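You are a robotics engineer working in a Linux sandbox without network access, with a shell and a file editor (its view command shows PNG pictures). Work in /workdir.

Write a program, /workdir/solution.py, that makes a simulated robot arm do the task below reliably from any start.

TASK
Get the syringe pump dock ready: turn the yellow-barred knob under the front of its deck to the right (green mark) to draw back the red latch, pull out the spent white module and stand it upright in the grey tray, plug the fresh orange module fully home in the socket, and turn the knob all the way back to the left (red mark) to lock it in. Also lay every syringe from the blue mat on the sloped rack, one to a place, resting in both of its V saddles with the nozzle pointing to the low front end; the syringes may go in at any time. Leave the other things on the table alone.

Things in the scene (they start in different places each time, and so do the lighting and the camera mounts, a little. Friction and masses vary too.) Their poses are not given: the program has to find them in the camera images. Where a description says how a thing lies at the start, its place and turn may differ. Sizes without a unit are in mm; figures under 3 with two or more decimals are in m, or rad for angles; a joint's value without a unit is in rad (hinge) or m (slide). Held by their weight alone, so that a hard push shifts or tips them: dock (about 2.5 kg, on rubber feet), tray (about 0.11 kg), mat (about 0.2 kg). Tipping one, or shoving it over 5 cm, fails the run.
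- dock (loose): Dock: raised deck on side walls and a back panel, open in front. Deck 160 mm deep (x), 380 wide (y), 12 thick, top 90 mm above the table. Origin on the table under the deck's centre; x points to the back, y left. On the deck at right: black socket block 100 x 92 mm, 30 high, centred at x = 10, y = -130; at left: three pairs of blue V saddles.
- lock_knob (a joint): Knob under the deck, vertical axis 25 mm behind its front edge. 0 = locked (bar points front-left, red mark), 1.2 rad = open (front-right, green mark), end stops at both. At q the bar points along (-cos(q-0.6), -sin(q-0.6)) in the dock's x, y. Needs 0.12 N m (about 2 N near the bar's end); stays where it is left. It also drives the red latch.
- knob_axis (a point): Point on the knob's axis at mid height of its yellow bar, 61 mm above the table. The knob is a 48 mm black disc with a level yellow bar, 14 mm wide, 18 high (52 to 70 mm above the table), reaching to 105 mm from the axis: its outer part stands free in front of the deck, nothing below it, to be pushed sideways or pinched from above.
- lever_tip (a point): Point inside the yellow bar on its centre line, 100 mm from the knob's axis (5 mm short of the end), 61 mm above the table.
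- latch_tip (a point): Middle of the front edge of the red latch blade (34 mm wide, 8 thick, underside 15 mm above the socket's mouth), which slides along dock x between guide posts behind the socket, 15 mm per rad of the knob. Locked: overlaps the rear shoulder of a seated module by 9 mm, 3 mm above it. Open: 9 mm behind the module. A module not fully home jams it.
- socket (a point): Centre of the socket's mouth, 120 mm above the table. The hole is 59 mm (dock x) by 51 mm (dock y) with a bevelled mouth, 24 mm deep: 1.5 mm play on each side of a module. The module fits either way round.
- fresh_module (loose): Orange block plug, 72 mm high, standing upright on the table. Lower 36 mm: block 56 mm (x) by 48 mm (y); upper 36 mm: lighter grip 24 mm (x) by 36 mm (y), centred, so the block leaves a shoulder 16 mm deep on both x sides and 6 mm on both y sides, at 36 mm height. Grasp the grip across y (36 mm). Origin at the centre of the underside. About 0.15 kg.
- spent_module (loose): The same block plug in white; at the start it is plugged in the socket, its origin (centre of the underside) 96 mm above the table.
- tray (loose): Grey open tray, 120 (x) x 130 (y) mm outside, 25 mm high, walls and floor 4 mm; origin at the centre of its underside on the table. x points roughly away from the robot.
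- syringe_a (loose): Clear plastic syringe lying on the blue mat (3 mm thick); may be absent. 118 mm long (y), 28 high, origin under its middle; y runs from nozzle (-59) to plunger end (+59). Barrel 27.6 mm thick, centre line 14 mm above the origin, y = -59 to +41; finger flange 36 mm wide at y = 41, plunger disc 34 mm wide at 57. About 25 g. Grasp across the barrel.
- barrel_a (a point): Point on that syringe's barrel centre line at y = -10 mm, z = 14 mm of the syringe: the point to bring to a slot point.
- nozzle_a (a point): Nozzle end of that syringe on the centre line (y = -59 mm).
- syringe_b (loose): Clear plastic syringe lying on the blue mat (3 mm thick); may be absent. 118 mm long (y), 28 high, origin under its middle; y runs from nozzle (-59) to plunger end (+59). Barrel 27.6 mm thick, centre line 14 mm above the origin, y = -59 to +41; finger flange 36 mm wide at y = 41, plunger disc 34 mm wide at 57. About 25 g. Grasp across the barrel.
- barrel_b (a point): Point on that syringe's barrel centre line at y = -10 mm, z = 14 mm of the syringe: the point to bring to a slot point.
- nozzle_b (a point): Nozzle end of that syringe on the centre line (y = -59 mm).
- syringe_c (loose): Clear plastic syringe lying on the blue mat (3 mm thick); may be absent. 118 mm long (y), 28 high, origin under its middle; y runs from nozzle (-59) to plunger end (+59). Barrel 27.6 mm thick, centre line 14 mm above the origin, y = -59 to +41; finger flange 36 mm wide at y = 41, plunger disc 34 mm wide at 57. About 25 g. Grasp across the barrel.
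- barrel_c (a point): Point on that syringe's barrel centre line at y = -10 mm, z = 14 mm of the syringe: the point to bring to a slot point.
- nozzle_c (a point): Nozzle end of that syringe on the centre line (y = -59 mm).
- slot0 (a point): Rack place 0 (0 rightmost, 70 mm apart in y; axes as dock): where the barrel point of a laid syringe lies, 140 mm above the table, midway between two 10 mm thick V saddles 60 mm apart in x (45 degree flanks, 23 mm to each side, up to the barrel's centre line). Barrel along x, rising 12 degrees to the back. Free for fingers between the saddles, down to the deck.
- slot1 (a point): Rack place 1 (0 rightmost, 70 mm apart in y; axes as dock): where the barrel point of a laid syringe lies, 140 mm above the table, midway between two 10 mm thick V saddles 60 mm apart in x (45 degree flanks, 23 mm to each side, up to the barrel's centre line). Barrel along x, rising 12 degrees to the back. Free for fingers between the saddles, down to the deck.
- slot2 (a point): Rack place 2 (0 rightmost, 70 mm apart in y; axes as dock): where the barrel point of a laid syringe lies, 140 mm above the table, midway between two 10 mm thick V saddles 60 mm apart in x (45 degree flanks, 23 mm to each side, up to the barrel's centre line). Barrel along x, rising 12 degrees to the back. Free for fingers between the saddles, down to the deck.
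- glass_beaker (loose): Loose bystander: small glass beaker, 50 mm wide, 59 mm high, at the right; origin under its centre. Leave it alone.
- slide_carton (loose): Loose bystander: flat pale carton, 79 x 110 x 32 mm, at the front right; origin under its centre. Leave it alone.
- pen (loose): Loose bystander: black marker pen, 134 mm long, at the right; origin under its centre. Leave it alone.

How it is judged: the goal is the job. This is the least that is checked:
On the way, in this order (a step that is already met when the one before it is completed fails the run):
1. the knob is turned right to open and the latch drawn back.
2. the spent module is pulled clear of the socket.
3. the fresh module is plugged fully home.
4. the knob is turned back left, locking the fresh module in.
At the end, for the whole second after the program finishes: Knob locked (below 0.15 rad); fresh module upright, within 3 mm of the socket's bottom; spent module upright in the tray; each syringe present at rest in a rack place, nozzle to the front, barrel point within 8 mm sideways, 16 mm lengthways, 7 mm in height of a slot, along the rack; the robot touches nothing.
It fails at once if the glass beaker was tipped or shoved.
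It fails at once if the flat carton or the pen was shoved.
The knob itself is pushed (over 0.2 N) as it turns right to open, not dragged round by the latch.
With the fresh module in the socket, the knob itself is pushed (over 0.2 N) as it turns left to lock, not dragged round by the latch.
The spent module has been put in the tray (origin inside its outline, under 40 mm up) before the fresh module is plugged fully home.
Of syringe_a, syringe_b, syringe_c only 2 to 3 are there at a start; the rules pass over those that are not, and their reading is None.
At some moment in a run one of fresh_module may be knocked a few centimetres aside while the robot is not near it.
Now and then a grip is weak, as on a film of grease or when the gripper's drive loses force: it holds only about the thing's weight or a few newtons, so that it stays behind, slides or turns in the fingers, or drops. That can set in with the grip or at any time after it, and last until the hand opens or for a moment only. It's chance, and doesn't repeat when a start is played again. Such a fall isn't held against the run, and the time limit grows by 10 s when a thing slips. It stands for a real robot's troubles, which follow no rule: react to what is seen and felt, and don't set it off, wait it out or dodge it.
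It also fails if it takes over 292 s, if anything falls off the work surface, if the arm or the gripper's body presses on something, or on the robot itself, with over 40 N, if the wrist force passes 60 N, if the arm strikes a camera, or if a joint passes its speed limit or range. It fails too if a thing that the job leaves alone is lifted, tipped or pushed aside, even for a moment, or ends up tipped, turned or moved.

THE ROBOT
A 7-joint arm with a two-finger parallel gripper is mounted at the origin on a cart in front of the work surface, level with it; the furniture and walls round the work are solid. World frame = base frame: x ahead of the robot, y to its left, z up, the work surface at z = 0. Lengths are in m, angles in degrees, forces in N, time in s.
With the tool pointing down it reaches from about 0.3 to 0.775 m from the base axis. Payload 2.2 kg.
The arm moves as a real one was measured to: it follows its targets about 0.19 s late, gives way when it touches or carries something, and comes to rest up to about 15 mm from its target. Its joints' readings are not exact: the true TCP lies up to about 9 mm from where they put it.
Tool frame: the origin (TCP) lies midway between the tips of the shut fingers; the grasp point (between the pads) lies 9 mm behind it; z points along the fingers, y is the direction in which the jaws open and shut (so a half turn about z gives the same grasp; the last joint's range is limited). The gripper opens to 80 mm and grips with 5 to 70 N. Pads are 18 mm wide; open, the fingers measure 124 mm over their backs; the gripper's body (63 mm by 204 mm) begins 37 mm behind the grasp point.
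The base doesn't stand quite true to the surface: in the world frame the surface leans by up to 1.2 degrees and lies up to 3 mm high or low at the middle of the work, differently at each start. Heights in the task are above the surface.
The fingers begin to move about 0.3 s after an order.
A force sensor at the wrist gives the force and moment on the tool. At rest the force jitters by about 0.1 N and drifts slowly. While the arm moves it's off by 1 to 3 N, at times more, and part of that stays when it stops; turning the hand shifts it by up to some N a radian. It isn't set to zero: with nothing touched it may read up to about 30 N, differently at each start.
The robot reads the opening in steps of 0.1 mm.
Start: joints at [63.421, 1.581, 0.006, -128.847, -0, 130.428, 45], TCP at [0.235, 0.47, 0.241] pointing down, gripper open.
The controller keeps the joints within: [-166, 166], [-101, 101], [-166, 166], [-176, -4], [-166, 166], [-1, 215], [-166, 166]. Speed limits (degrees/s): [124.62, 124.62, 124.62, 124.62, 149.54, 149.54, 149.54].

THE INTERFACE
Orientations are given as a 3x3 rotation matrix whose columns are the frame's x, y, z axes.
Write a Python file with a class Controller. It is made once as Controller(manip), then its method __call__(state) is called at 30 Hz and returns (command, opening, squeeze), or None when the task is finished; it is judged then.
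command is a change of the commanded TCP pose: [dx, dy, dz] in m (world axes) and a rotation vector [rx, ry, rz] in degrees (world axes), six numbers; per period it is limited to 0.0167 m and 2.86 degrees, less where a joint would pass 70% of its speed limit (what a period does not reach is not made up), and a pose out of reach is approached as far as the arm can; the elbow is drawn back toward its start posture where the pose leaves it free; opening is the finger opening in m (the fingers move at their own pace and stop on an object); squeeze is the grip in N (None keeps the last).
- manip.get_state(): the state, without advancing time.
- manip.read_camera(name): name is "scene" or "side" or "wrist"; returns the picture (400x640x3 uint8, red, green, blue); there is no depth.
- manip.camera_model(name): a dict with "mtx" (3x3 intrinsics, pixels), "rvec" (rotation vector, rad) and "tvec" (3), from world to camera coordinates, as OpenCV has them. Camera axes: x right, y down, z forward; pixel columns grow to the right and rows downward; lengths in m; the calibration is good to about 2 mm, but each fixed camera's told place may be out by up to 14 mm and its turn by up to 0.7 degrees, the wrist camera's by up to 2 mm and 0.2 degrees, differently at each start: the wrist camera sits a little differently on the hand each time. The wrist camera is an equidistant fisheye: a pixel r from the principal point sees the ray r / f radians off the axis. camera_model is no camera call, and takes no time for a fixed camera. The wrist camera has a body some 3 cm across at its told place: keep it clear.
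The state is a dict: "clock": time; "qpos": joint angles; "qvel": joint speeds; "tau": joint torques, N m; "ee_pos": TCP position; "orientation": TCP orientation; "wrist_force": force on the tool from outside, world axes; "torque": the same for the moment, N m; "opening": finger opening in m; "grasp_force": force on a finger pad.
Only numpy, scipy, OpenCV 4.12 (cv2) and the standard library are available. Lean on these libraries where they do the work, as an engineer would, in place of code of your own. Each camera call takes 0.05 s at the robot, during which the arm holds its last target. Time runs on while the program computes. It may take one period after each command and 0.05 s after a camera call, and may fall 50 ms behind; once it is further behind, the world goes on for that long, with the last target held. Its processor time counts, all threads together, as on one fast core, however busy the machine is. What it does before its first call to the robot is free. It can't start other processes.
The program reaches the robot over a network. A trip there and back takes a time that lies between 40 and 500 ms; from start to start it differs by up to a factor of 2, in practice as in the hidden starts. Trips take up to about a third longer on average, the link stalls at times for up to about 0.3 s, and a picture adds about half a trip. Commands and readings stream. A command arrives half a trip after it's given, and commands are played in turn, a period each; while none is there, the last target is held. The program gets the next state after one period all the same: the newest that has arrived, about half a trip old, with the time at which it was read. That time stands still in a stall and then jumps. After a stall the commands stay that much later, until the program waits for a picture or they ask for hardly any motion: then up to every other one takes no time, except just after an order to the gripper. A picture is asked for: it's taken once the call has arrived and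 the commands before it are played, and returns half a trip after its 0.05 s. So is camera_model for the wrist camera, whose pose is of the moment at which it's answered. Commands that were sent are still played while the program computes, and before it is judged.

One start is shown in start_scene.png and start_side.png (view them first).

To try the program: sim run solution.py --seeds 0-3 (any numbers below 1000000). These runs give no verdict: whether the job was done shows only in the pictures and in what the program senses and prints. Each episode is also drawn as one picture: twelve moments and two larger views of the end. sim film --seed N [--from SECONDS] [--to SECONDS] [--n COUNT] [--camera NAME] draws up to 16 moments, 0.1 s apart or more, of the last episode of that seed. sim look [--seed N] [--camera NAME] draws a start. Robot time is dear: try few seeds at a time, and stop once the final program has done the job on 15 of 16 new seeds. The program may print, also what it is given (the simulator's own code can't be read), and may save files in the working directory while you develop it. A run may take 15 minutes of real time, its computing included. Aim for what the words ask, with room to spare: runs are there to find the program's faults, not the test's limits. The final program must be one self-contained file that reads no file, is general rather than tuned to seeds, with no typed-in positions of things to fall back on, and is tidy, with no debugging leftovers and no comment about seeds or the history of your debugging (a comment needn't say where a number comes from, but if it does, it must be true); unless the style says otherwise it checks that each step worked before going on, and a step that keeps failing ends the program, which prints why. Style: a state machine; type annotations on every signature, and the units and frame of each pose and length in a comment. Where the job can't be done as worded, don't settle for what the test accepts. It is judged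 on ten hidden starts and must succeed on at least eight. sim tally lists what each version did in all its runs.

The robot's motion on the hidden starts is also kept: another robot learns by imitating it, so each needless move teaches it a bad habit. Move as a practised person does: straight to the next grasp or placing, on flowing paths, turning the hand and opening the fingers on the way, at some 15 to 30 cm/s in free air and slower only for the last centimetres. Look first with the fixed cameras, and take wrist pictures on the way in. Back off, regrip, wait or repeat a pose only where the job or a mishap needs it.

View /workdir/start_scene.png

View /workdir/start_side.png

```bash
cd /workdir; ls -la; sim --help; sim run --help; sim look --help; sim film --help; nproc; python3 -V; python3 -c "import scipy, numpy; print(scipy.__version__, numpy.__version__)"; pip list 2>/dev/null
```

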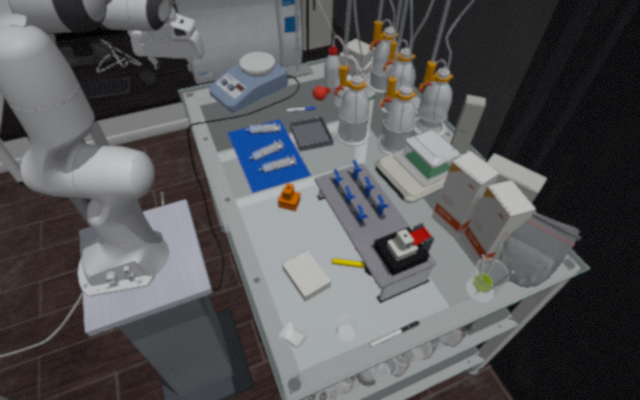

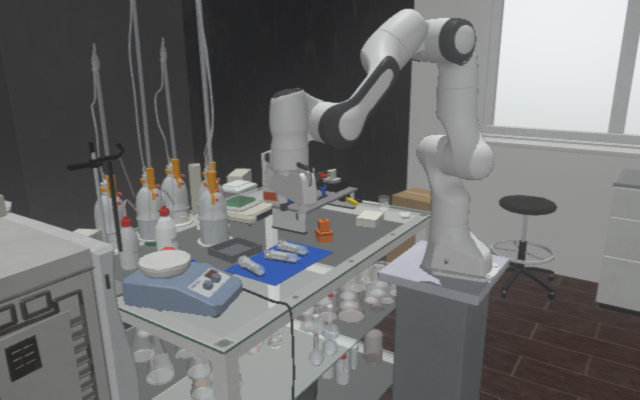

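```text
total 676
drwxr-xr-x  3 agent agent   4096 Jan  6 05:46 .
drwxr-xr-x 23 root  root    4096 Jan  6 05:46 ..
drwxr-xr-x  2 agent agent   4096 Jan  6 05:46 pics
-rw-r--r--  1 agent agent 395107 Jan  1  1970 start_scene.png
-rw-r--r--  1 agent agent 280202 Jan  1  1970 start_side.png
usage: sim [-h] {run,look,film,tally} ...

positional arguments:
  {run,look,film,tally}

options:
  -h, --help            show this help message and exit
usage: sim run [-h] [--seeds SEEDS] [--film] program

positional arguments:
  program

options:
  -h, --help     show this help message and exit
  --seeds SEEDS
  --film
usage: sim look [-h] [--seed SEED] [--camera CAMERA]

options:
  -h, --help       show this help message and exit
  --seed SEED
  --camera CAMERA
usage: sim film [-h] [--seed SEED] [--from START] [--to STOP] [--n N]
                [--camera CAMERA]

options:
  -h, --help       show this help message and exit
  --seed SEED
  --from START
  --to STOP
  --n N
  --camera CAMERA
4
Python 3.13.15
1.16.1 2.3.5
```

```bash
cd /workdir; ls pics; for s in 0 1 2; do sim look --seed $s; done; sim look --seed 0 --camera wrist; ls -la pics; sim tally; which python3; python3 -c "import cv2; print(cv2.__version__)"; python3 -c "import matplotlib"; python3 -c "import PIL"
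```

```text
picture: /workdir/pics/look_1.png
picture: /workdir/pics/look_2.png
picture: /workdir/pics/look_3.png
picture: /workdir/pics/look_4.png
total 1440
drwxr-xr-x 2 agent agent   4096 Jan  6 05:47 .
drwxr-xr-x 3 agent agent   4096 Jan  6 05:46 ..
-rw-r--r-- 1 agent agent 375732 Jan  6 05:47 look_1.png
-rw-r--r-- 1 agent agent 390208 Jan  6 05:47 look_2.png
-rw-r--r-- 1 agent agent 393659 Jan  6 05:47 look_3.png
-rw-r--r-- 1 agent agent 298323 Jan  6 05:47 look_4.png
no runs yet
/bin/python3
4.12.0
Traceback (most recent call last):
  File "<string>", line 1, in <module>
    import matplotlib
ModuleNotFoundError: No module named 'matplotlib'
```

View /workdir/pics/look_1.png

View /workdir/pics/look_2.png

View /workdir/pics/look_3.png

View /workdir/pics/look_4.png

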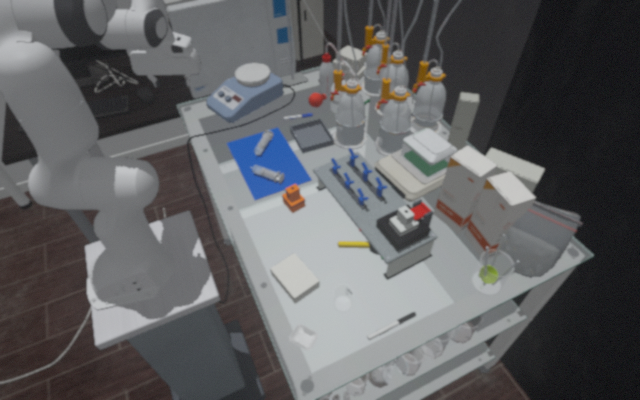

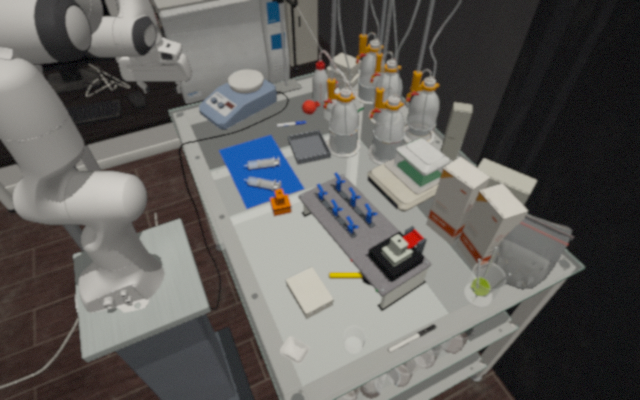

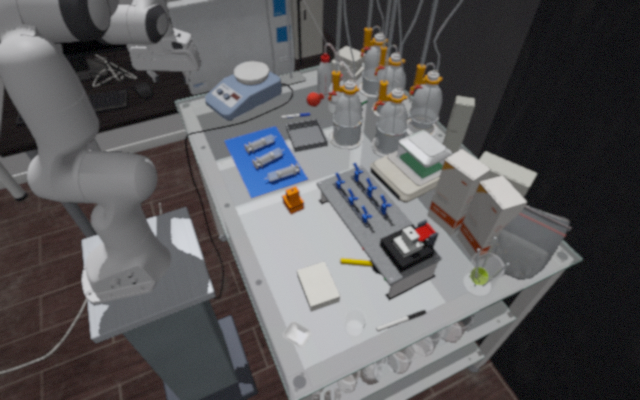

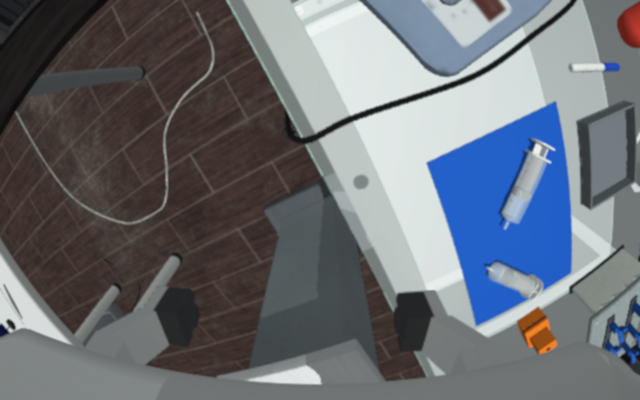

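```bash
mkdir -p /workdir/dev /workdir/data; cd /workdir; cat > dev/probe0.py <<'E'
import numpy as np, cv2, pickle, time
class Controller:
    def __init__(s, m):
        s.m=m; s.n=0
        np.set_printoptions(precision=5,suppress=True)
        st=m.get_state(); print(st)
        d={'st':st}
        for c in ['scene','side','wrist']:
            cm=m.camera_model(c); print(c,cm, m.get_state()['clock'])
            im=m.read_camera(c); print(m.get_state()['clock'])
            d[c]=(cm,im)
        pickle.dump(d,open('/workdir/data/p0.pkl','wb'))
    def __call__(s,st):
        s.n+=1
        print(st['clock'])
        if s.n>5: return None
        return np.zeros(6),0.08,20
E
sim run dev/probe0.py --seeds 0; ls data pics
```

```text
seed 0: ran (2.1 s)
  peaks (forces smoothed over 0.04 s; joint_speed as a share of its limit): {'wrist_N': 0.05, 'joint_speed': 0.0}
  printed:
    {'clock': 0.0, 'qpos': array([  63.41783,    1.51873,    0.00619, -128.80711,   -0.     ,
            130.43479,   45.0006 ]), 'qvel': array([-0.05148, -0.03477, -0.04638,  0.00591,  0.02865,  0.07678,
           -0.00302]), 'tau': array([ -0.15669, -29.02373,  -0.11959,  20.53296,   0.47474,   2.167  ,
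            -0.00773]), 'ee_pos': array([0.23506, 0.46989, 0.24207]), 'orientation': array([[ 0.44739,  0.89434,  0.00085],
           [ 0.89434, -0.44739,  0.0017 ],
           [ 0.0019 , -0.     , -1.     ]]), 'wrist_force': array([  4.5852 ,   8.94307, -14.98796]), 'torque': array([ 0.21011, -0.27111, -0.1    ]), 'grasp_force': 0.0, 'opening': 0.080444}
    scene {'mtx': array([[407.84151,   0.     , 319.7534 ],
           [  0.     , 407.84151, 195.54594],
           [  0.     ,   0.     ,   1.     ]]), 'rvec': array([ 2.33489, -0.5507 ,  0.17099]), 'tvec': array([-0.45843,  0.20991,  1.11173])} 0.0
    0.1333
    side {'mtx': array([[504.52888,   0.     , 317.00422],
           [  0.     , 504.52888, 205.53693],
           [  0.     ,   0.     ,   1.     ]]), 'rvec': array([ 0.64002, -2.17337,  1.6117 ]), 'tvec': array([0.38948, 0.16986, 1.55464])} 0.1333
    0.2667
    wrist {'mtx': array([[309.70692,   0.     , 322.14277],
           [  0.     , 309.70692, 198.29621],
           [  0.     ,   0.     ,   1.     ]]), 'rvec': array([-2.70462,  0.63756,  0.12105]), 'tvec': array([-0.01297,  0.44367,  0.53007])} 0.3833
    0.5417
    0.5417
    0.5583
    0.5917
    0.6417
    0.675
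    0.6917
seed 0 drawn, picture: /workdir/pics/film_1_0.png
1 run
data:
p0.pkl

pics:
film_1_0.png
look_1.png
look_2.png
look_3.png
look_4.png
```

```bash
cd /workdir; cat > dev/a.py <<'E'
import pickle, numpy as np, cv2
np.set_printoptions(precision=4,suppress=True)
d=pickle.load(open('data/p0.pkl','rb'))
st=d['st']
for c in ['scene','side','wrist']:
    cm,im=d[c]
    R=cv2.Rodrigues(cm['rvec'])[0]; p=-R.T@cm['tvec']
    print(c,p,'\n',R.T)
    if c=='wrist':
        print('in hand',st['orientation'].T@(p-st['ee_pos']),'\n',st['orientation'].T@R.T)
    cv2.imwrite(f'data/{c}0.png',cv2.resize(im[...,::-1],None,fx=2,fy=2,interpolation=cv2.INTER_CUBIC))
cm,im=d['scene']
R=cv2.Rodrigues(cm['rvec'])[0]; p=-R.T@cm['tvec']
def bp(u,v,z):
    r=R.T@np.linalg.solve(cm['mtx'],[u,v,1]); return p+r*(z-p[2])/r[2]
for n,u,v,z in [('fresh',293,197,.03),('spent',405,212,.168),('tip',339,244,.061),('tray',311,135,.01),('mat',227,144,0),('mat',279,128,0),('mat',313,179,0),('mat',254,198,0),('carton',295,275,.03),('beaker',343,300,0),('bottle',350,140,0),('bottle2',394,146,0),('books',410,185,0),('box',455,222,0),('box2',490,250,0),('s0',362,197,.13),('s2',336,166,.13)]:
    print(n,bp(u,v,z))
# top-down rectification
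xs=np.arange(0.1,1.0,.001); ys=np.arange(-.6,.7,.001)
Y,X=np.meshgrid(ys[::-1],xs[::-1])
P=np.stack([X,Y,0*X],-1).reshape(-1,3)
uv=cv2.projectPoints(P,cm['rvec'],cm['tvec'],cm['mtx'],None)[0].reshape(X.shape+(2,)).astype(np.float32)
cv2.imwrite('data/top.png',cv2.remap(im,uv,None,cv2.INTER_CUBIC)[...,::-1])
E
python3 dev/a.py
```

View /workdir/data/top.png

View /workdir/pics/film_1_0.png

```text
scene [ 0.1792 -0.7565  0.9412] 
 [[ 0.8999 -0.3392  0.274 ]
 [-0.4347 -0.6495  0.6238]
 [-0.0337 -0.6805 -0.732 ]]
side [-0.4821  1.4104  0.6131] 
 [[-0.8329 -0.1434  0.5345]
 [-0.5531  0.2471 -0.7956]
 [-0.018  -0.9583 -0.2852]]
wrist [0.2825 0.5357 0.3335] 
 [[ 0.8946 -0.4162 -0.1627]
 [-0.4468 -0.8341 -0.3234]
 [-0.0011  0.3621 -0.9322]]
in hand [ 0.0803  0.013  -0.0912] 
 [[ 0.0006 -0.9315 -0.3638]
 [ 1.      0.001  -0.0008]
 [ 0.0011 -0.3638  0.9315]]
fresh [0.4451 0.0524 0.03  ]
spent [ 0.6315 -0.2453  0.168 ]
tip [ 0.4776 -0.1879  0.061 ]
tray [0.6298 0.3215 0.01  ]
mat [ 0.3446  0.4301 -0.    ]
mat [0.5463 0.4275 0.    ]
mat [0.544  0.1226 0.    ]
mat [0.3426 0.1323 0.    ]
carton [ 0.3411 -0.2033  0.03  ]
beaker [ 0.4262 -0.3081  0.    ]
bottle [ 0.7466  0.2408 -0.    ]
bottle2 [0.867  0.1389 0.    ]
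books [ 0.8075 -0.0466  0.    ]
box [ 0.8372 -0.2334  0.    ]
box2 [ 0.8588 -0.3565  0.    ]
s0 [ 0.5815 -0.1228  0.13  ]
s2 [0.5757 0.0186 0.13  ]
```

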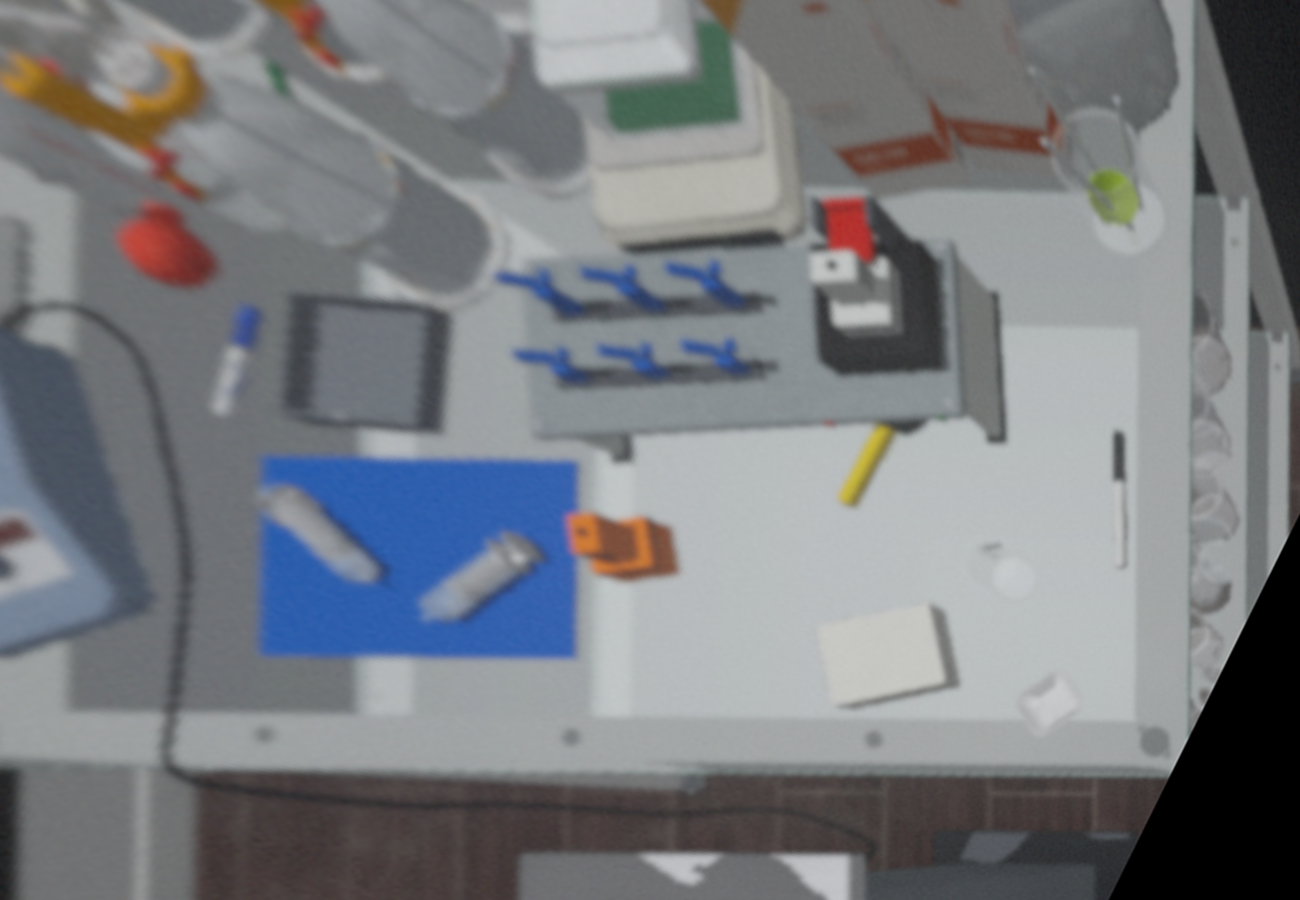

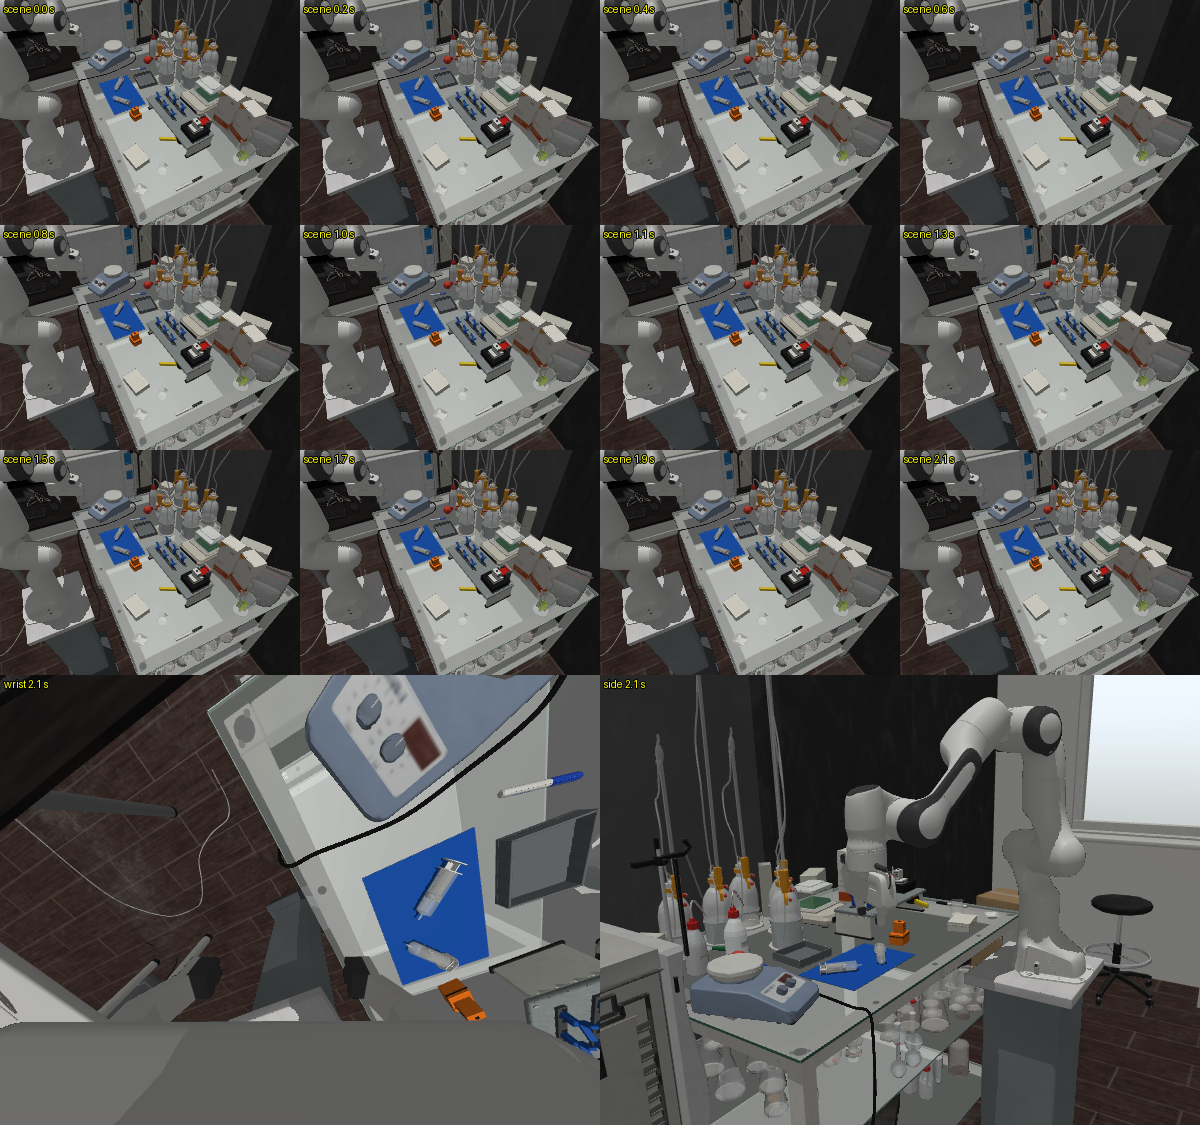

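```bash
cd /workdir; mkdir -p data/looks; for s in $(seq 0 39); do f=$(sim look --seed $s | awk '{print $2}'); mv $f data/looks/scene_$s.png; done; python3 - <<'E'
import cv2,numpy as np
ims=[cv2.imread(f'data/looks/scene_{s}.png')[90:350,200:480] for s in range(40)]
for k in range(2):
    m=np.vstack([np.hstack(ims[k*20+r*5:k*20+r*5+5]) for r in range(4)])
    cv2.imwrite(f'data/m{k}.png',cv2.resize(m,None,fx=1.3,fy=1.3,interpolation=cv2.INTER_CUBIC))
E
```

View /workdir/data/m0.png

View /workdir/data/m1.png

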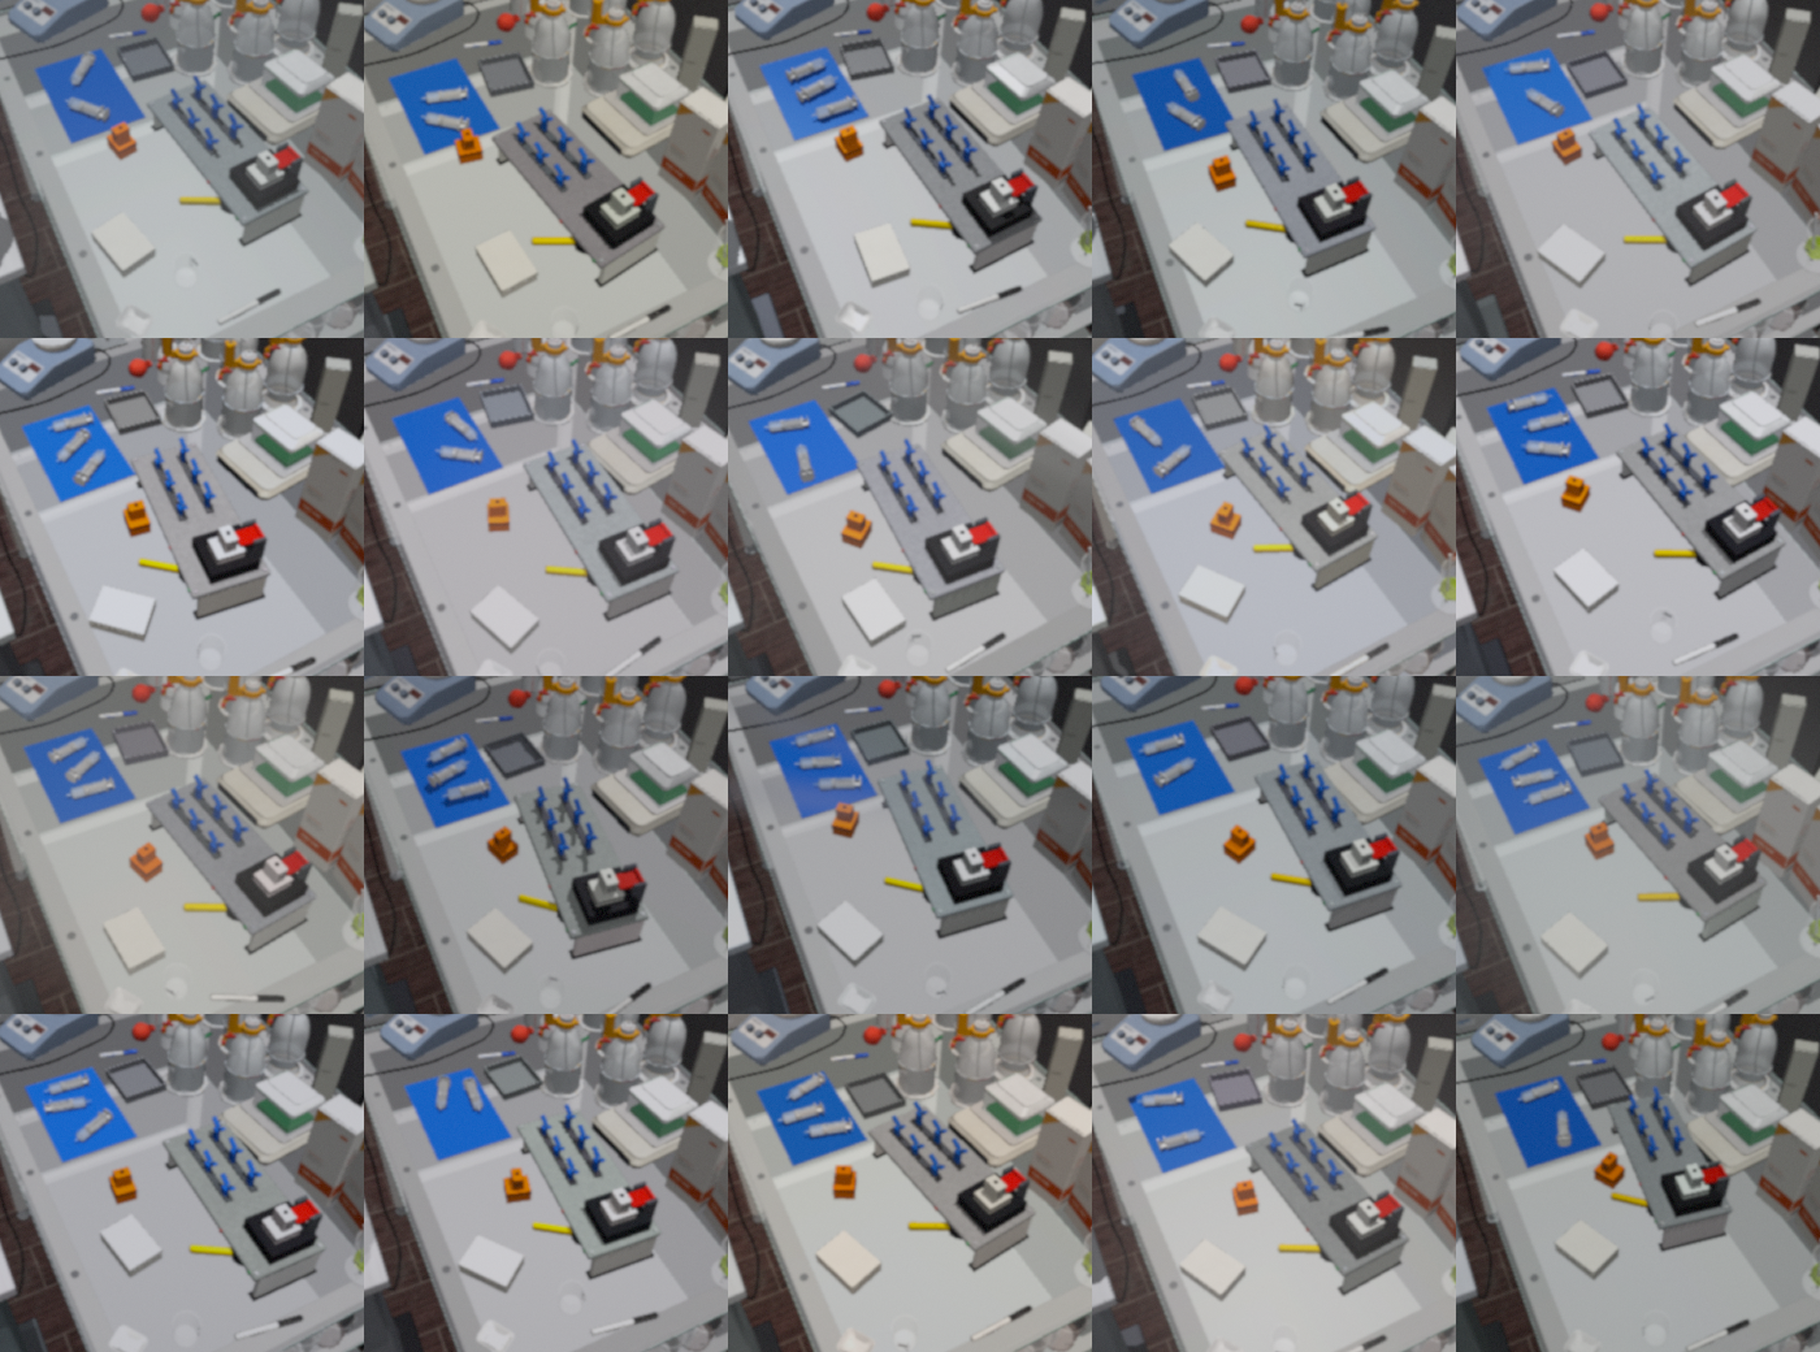

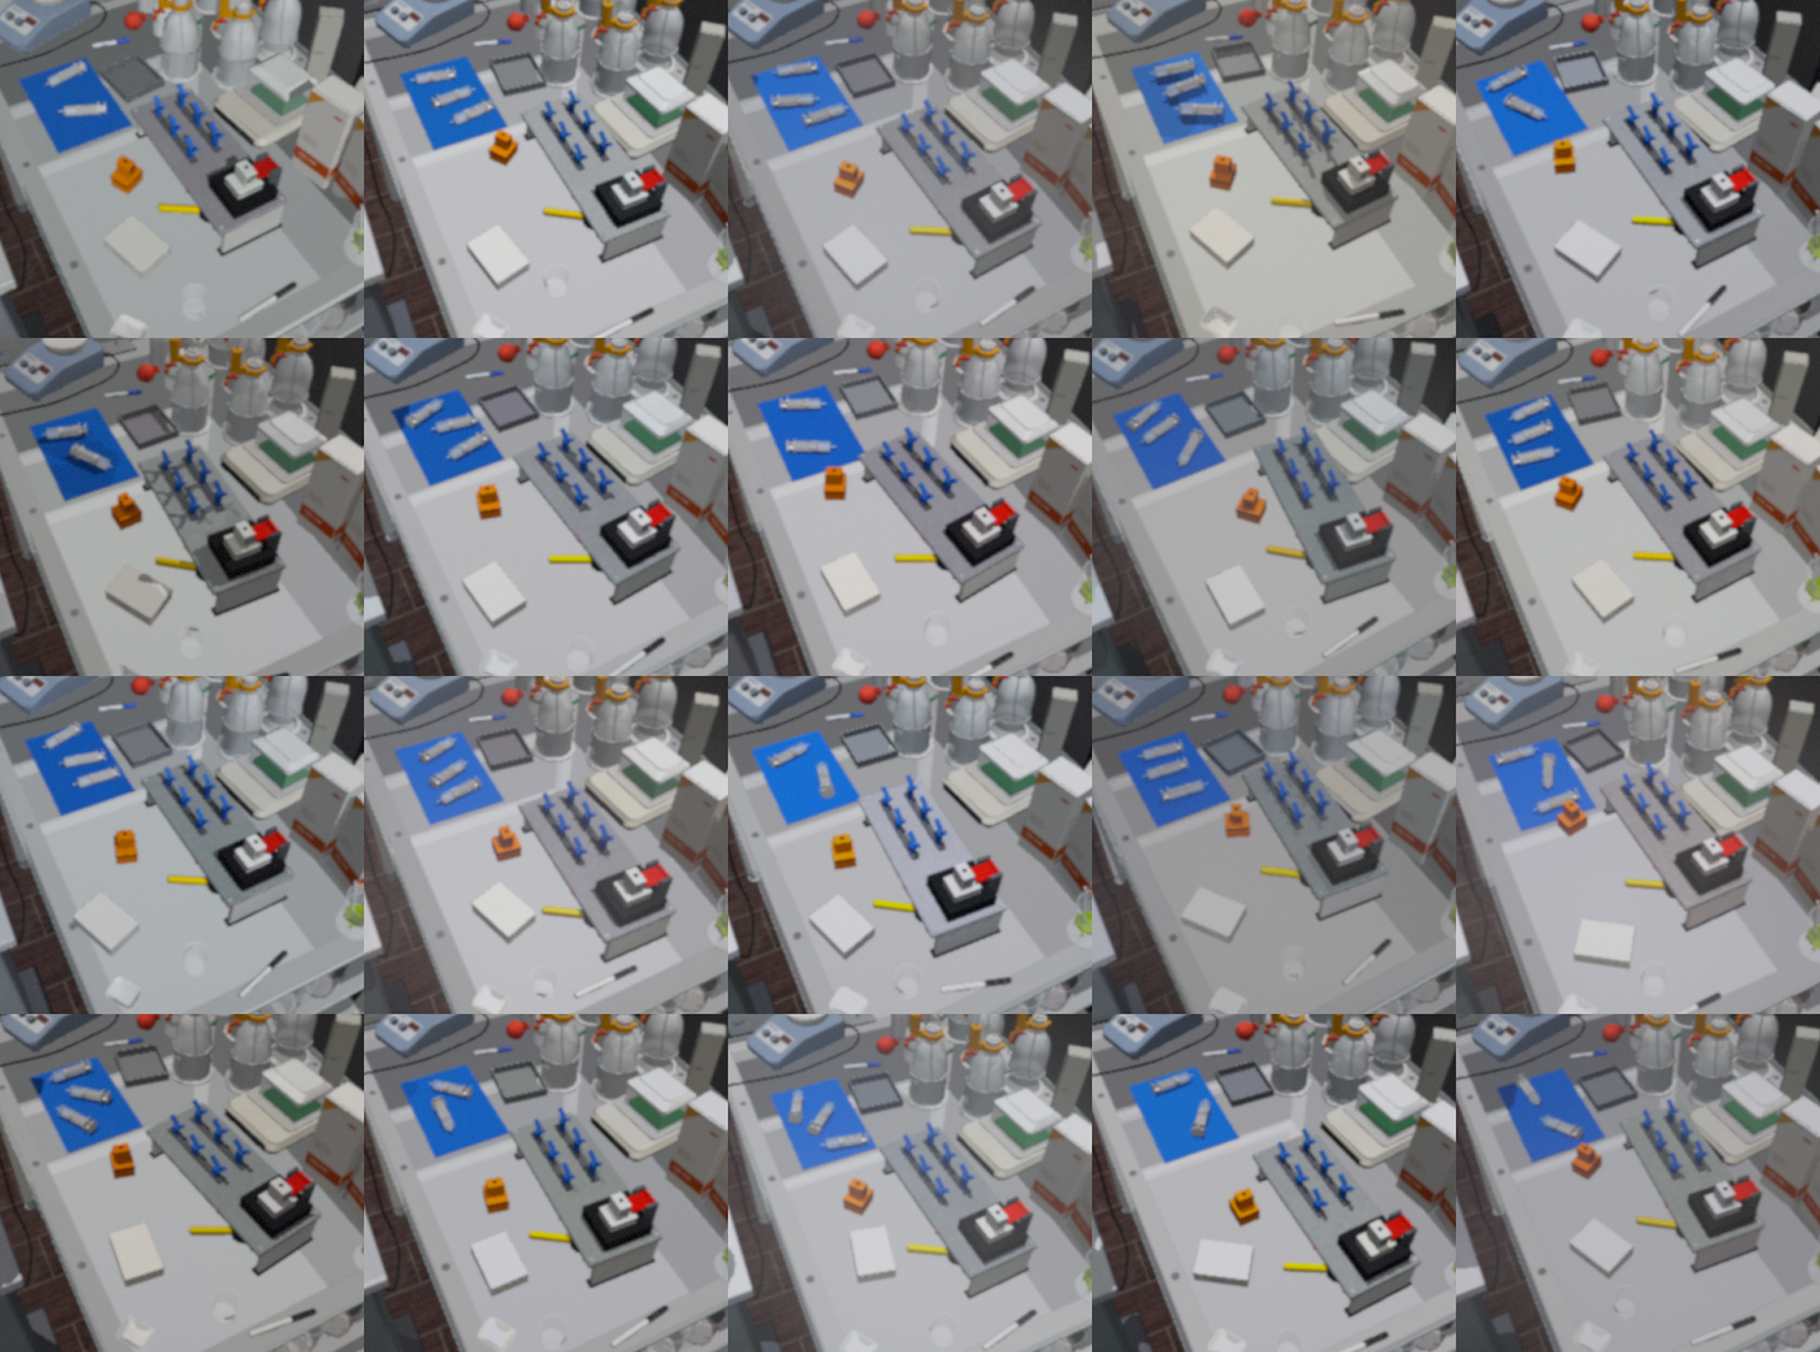

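```bash
cd /workdir; cat > dev/probe1.py <<'E'
import numpy as np, cv2, pickle, time, os, glob
from scipy.spatial.transform import Rotation as Rot
def down(yaw,pitch=0):
    return Rot.from_euler('z',yaw,degrees=True).as_matrix()@Rot.from_euler('y',pitch,degrees=True).as_matrix()@np.diag([1.,-1,-1])
class Controller:
    def __init__(s, m):
        s.m=m; s.st=m.get_state(); s.p=s.st['ee_pos'].copy(); s.yaw=np.degrees(np.arctan2(s.st['orientation'][1,0],s.st['orientation'][0,0])); s.pitch=0
        s.R=s.st['orientation'].copy()
        s.log=[]; s.pics=[]; s.op=.08
        s.g=s.run()
    def move(s,p,yaw,pitch=0,v=.2):
        p=np.array(p); p0=s.p.copy(); y0=s.yaw; t0=s.pitch
        T=max(np.linalg.norm(p-p0)/v*1.3,abs(yaw-y0)/45,.5); n=int(T*30)
        for i in range(1,n+1):
            u=i/n; u=u*u*(3-2*u)
            pn=p0+(p-p0)*u; R=down(y0+(yaw-y0)*u,t0+(pitch-t0)*u)
            c=np.r_[pn-s.p,Rot.from_matrix(R@s.R.T).as_rotvec(degrees=True)]
            s.p=pn; s.R=R
            yield c
        s.yaw=yaw; s.pitch=pitch
    def wait(s,t):
        for i in range(int(t*30)): yield np.zeros(6)
    def pic(s,c):
        a=s.m.get_state(); im=s.m.read_camera(c); b=s.m.get_state(); cm=s.m.camera_model(c); e=s.m.get_state()
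        s.pics.append(dict(cam=c,im=im,cm=cm,a=a,b=b,e=e))
    def run(s):
        for c in ['scene','side','wrist']: s.pic(c)
        for p,yaw,pitch in [((.42,.28,.2),20,0),((.45,.28,.1),0,0),((.5,.25,.24),0,0),((.56,.0,.26),0,0),((.6,-.04,.22),0,-12),((.6,-.22,.26),0,0),((.61,-.24,.21),0,0),((.47,-.19,.18),0,0),((.44,0,.14),0,0),((.5,.1,.24),90,0),((.58,-.02,.24),180,0),((.58,.3,.24),180,0)]:
            yield from s.move(p,yaw,pitch)
            yield from s.wait(1.0)
            s.pic('wrist')
            if abs(p[2]-.14)<1e-6:
                s.op=0.0
                yield from s.wait(1.6); s.pic('wrist'); s.pic('scene'); s.pic('side')
                s.op=.036
                yield from s.wait(1.2); s.pic('wrist')
                s.op=.08
        n=len(glob.glob('/workdir/data/p1_*.pkl'))
        pickle.dump(dict(log=s.log,pics=s.pics),open(f'/workdir/data/p1_{n}.pkl','wb'))
    def __call__(s,st):
        s.st=st
        try: c=next(s.g)
        except StopIteration: return None
        s.log.append((st,s.p.copy(),s.R.copy(),s.op))
        return c,s.op,20
E
time sim run dev/probe1.py --seeds 0; time sim run dev/probe1.py --seeds 25;  ls data
```

```text
seed 0: ran (37.23 s)
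  peaks (forces smoothed over 0.04 s; joint_speed as a share of its limit): {'wrist_N': 1.28, 'joint_speed': 0.5}
seed 0 drawn, picture: /workdir/pics/film_2_0.png
1 run
seed 25: ran (36.82 s)
  peaks (forces smoothed over 0.04 s; joint_speed as a share of its limit): {'wrist_N': 1.27, 'joint_speed': 0.51}
seed 25 drawn, picture: /workdir/pics/film_3_25.png
1 run
looks
m0.png
m1.png
p0.pkl
p1_0.pkl
p1_1.pkl
scene0.png
side0.png
top.png
wrist0.png

real	1m20.023s
user	0m0.031s
sys	0m0.011s

real	1m24.215s
user	0m0.047s
sys	0m0.001s
```

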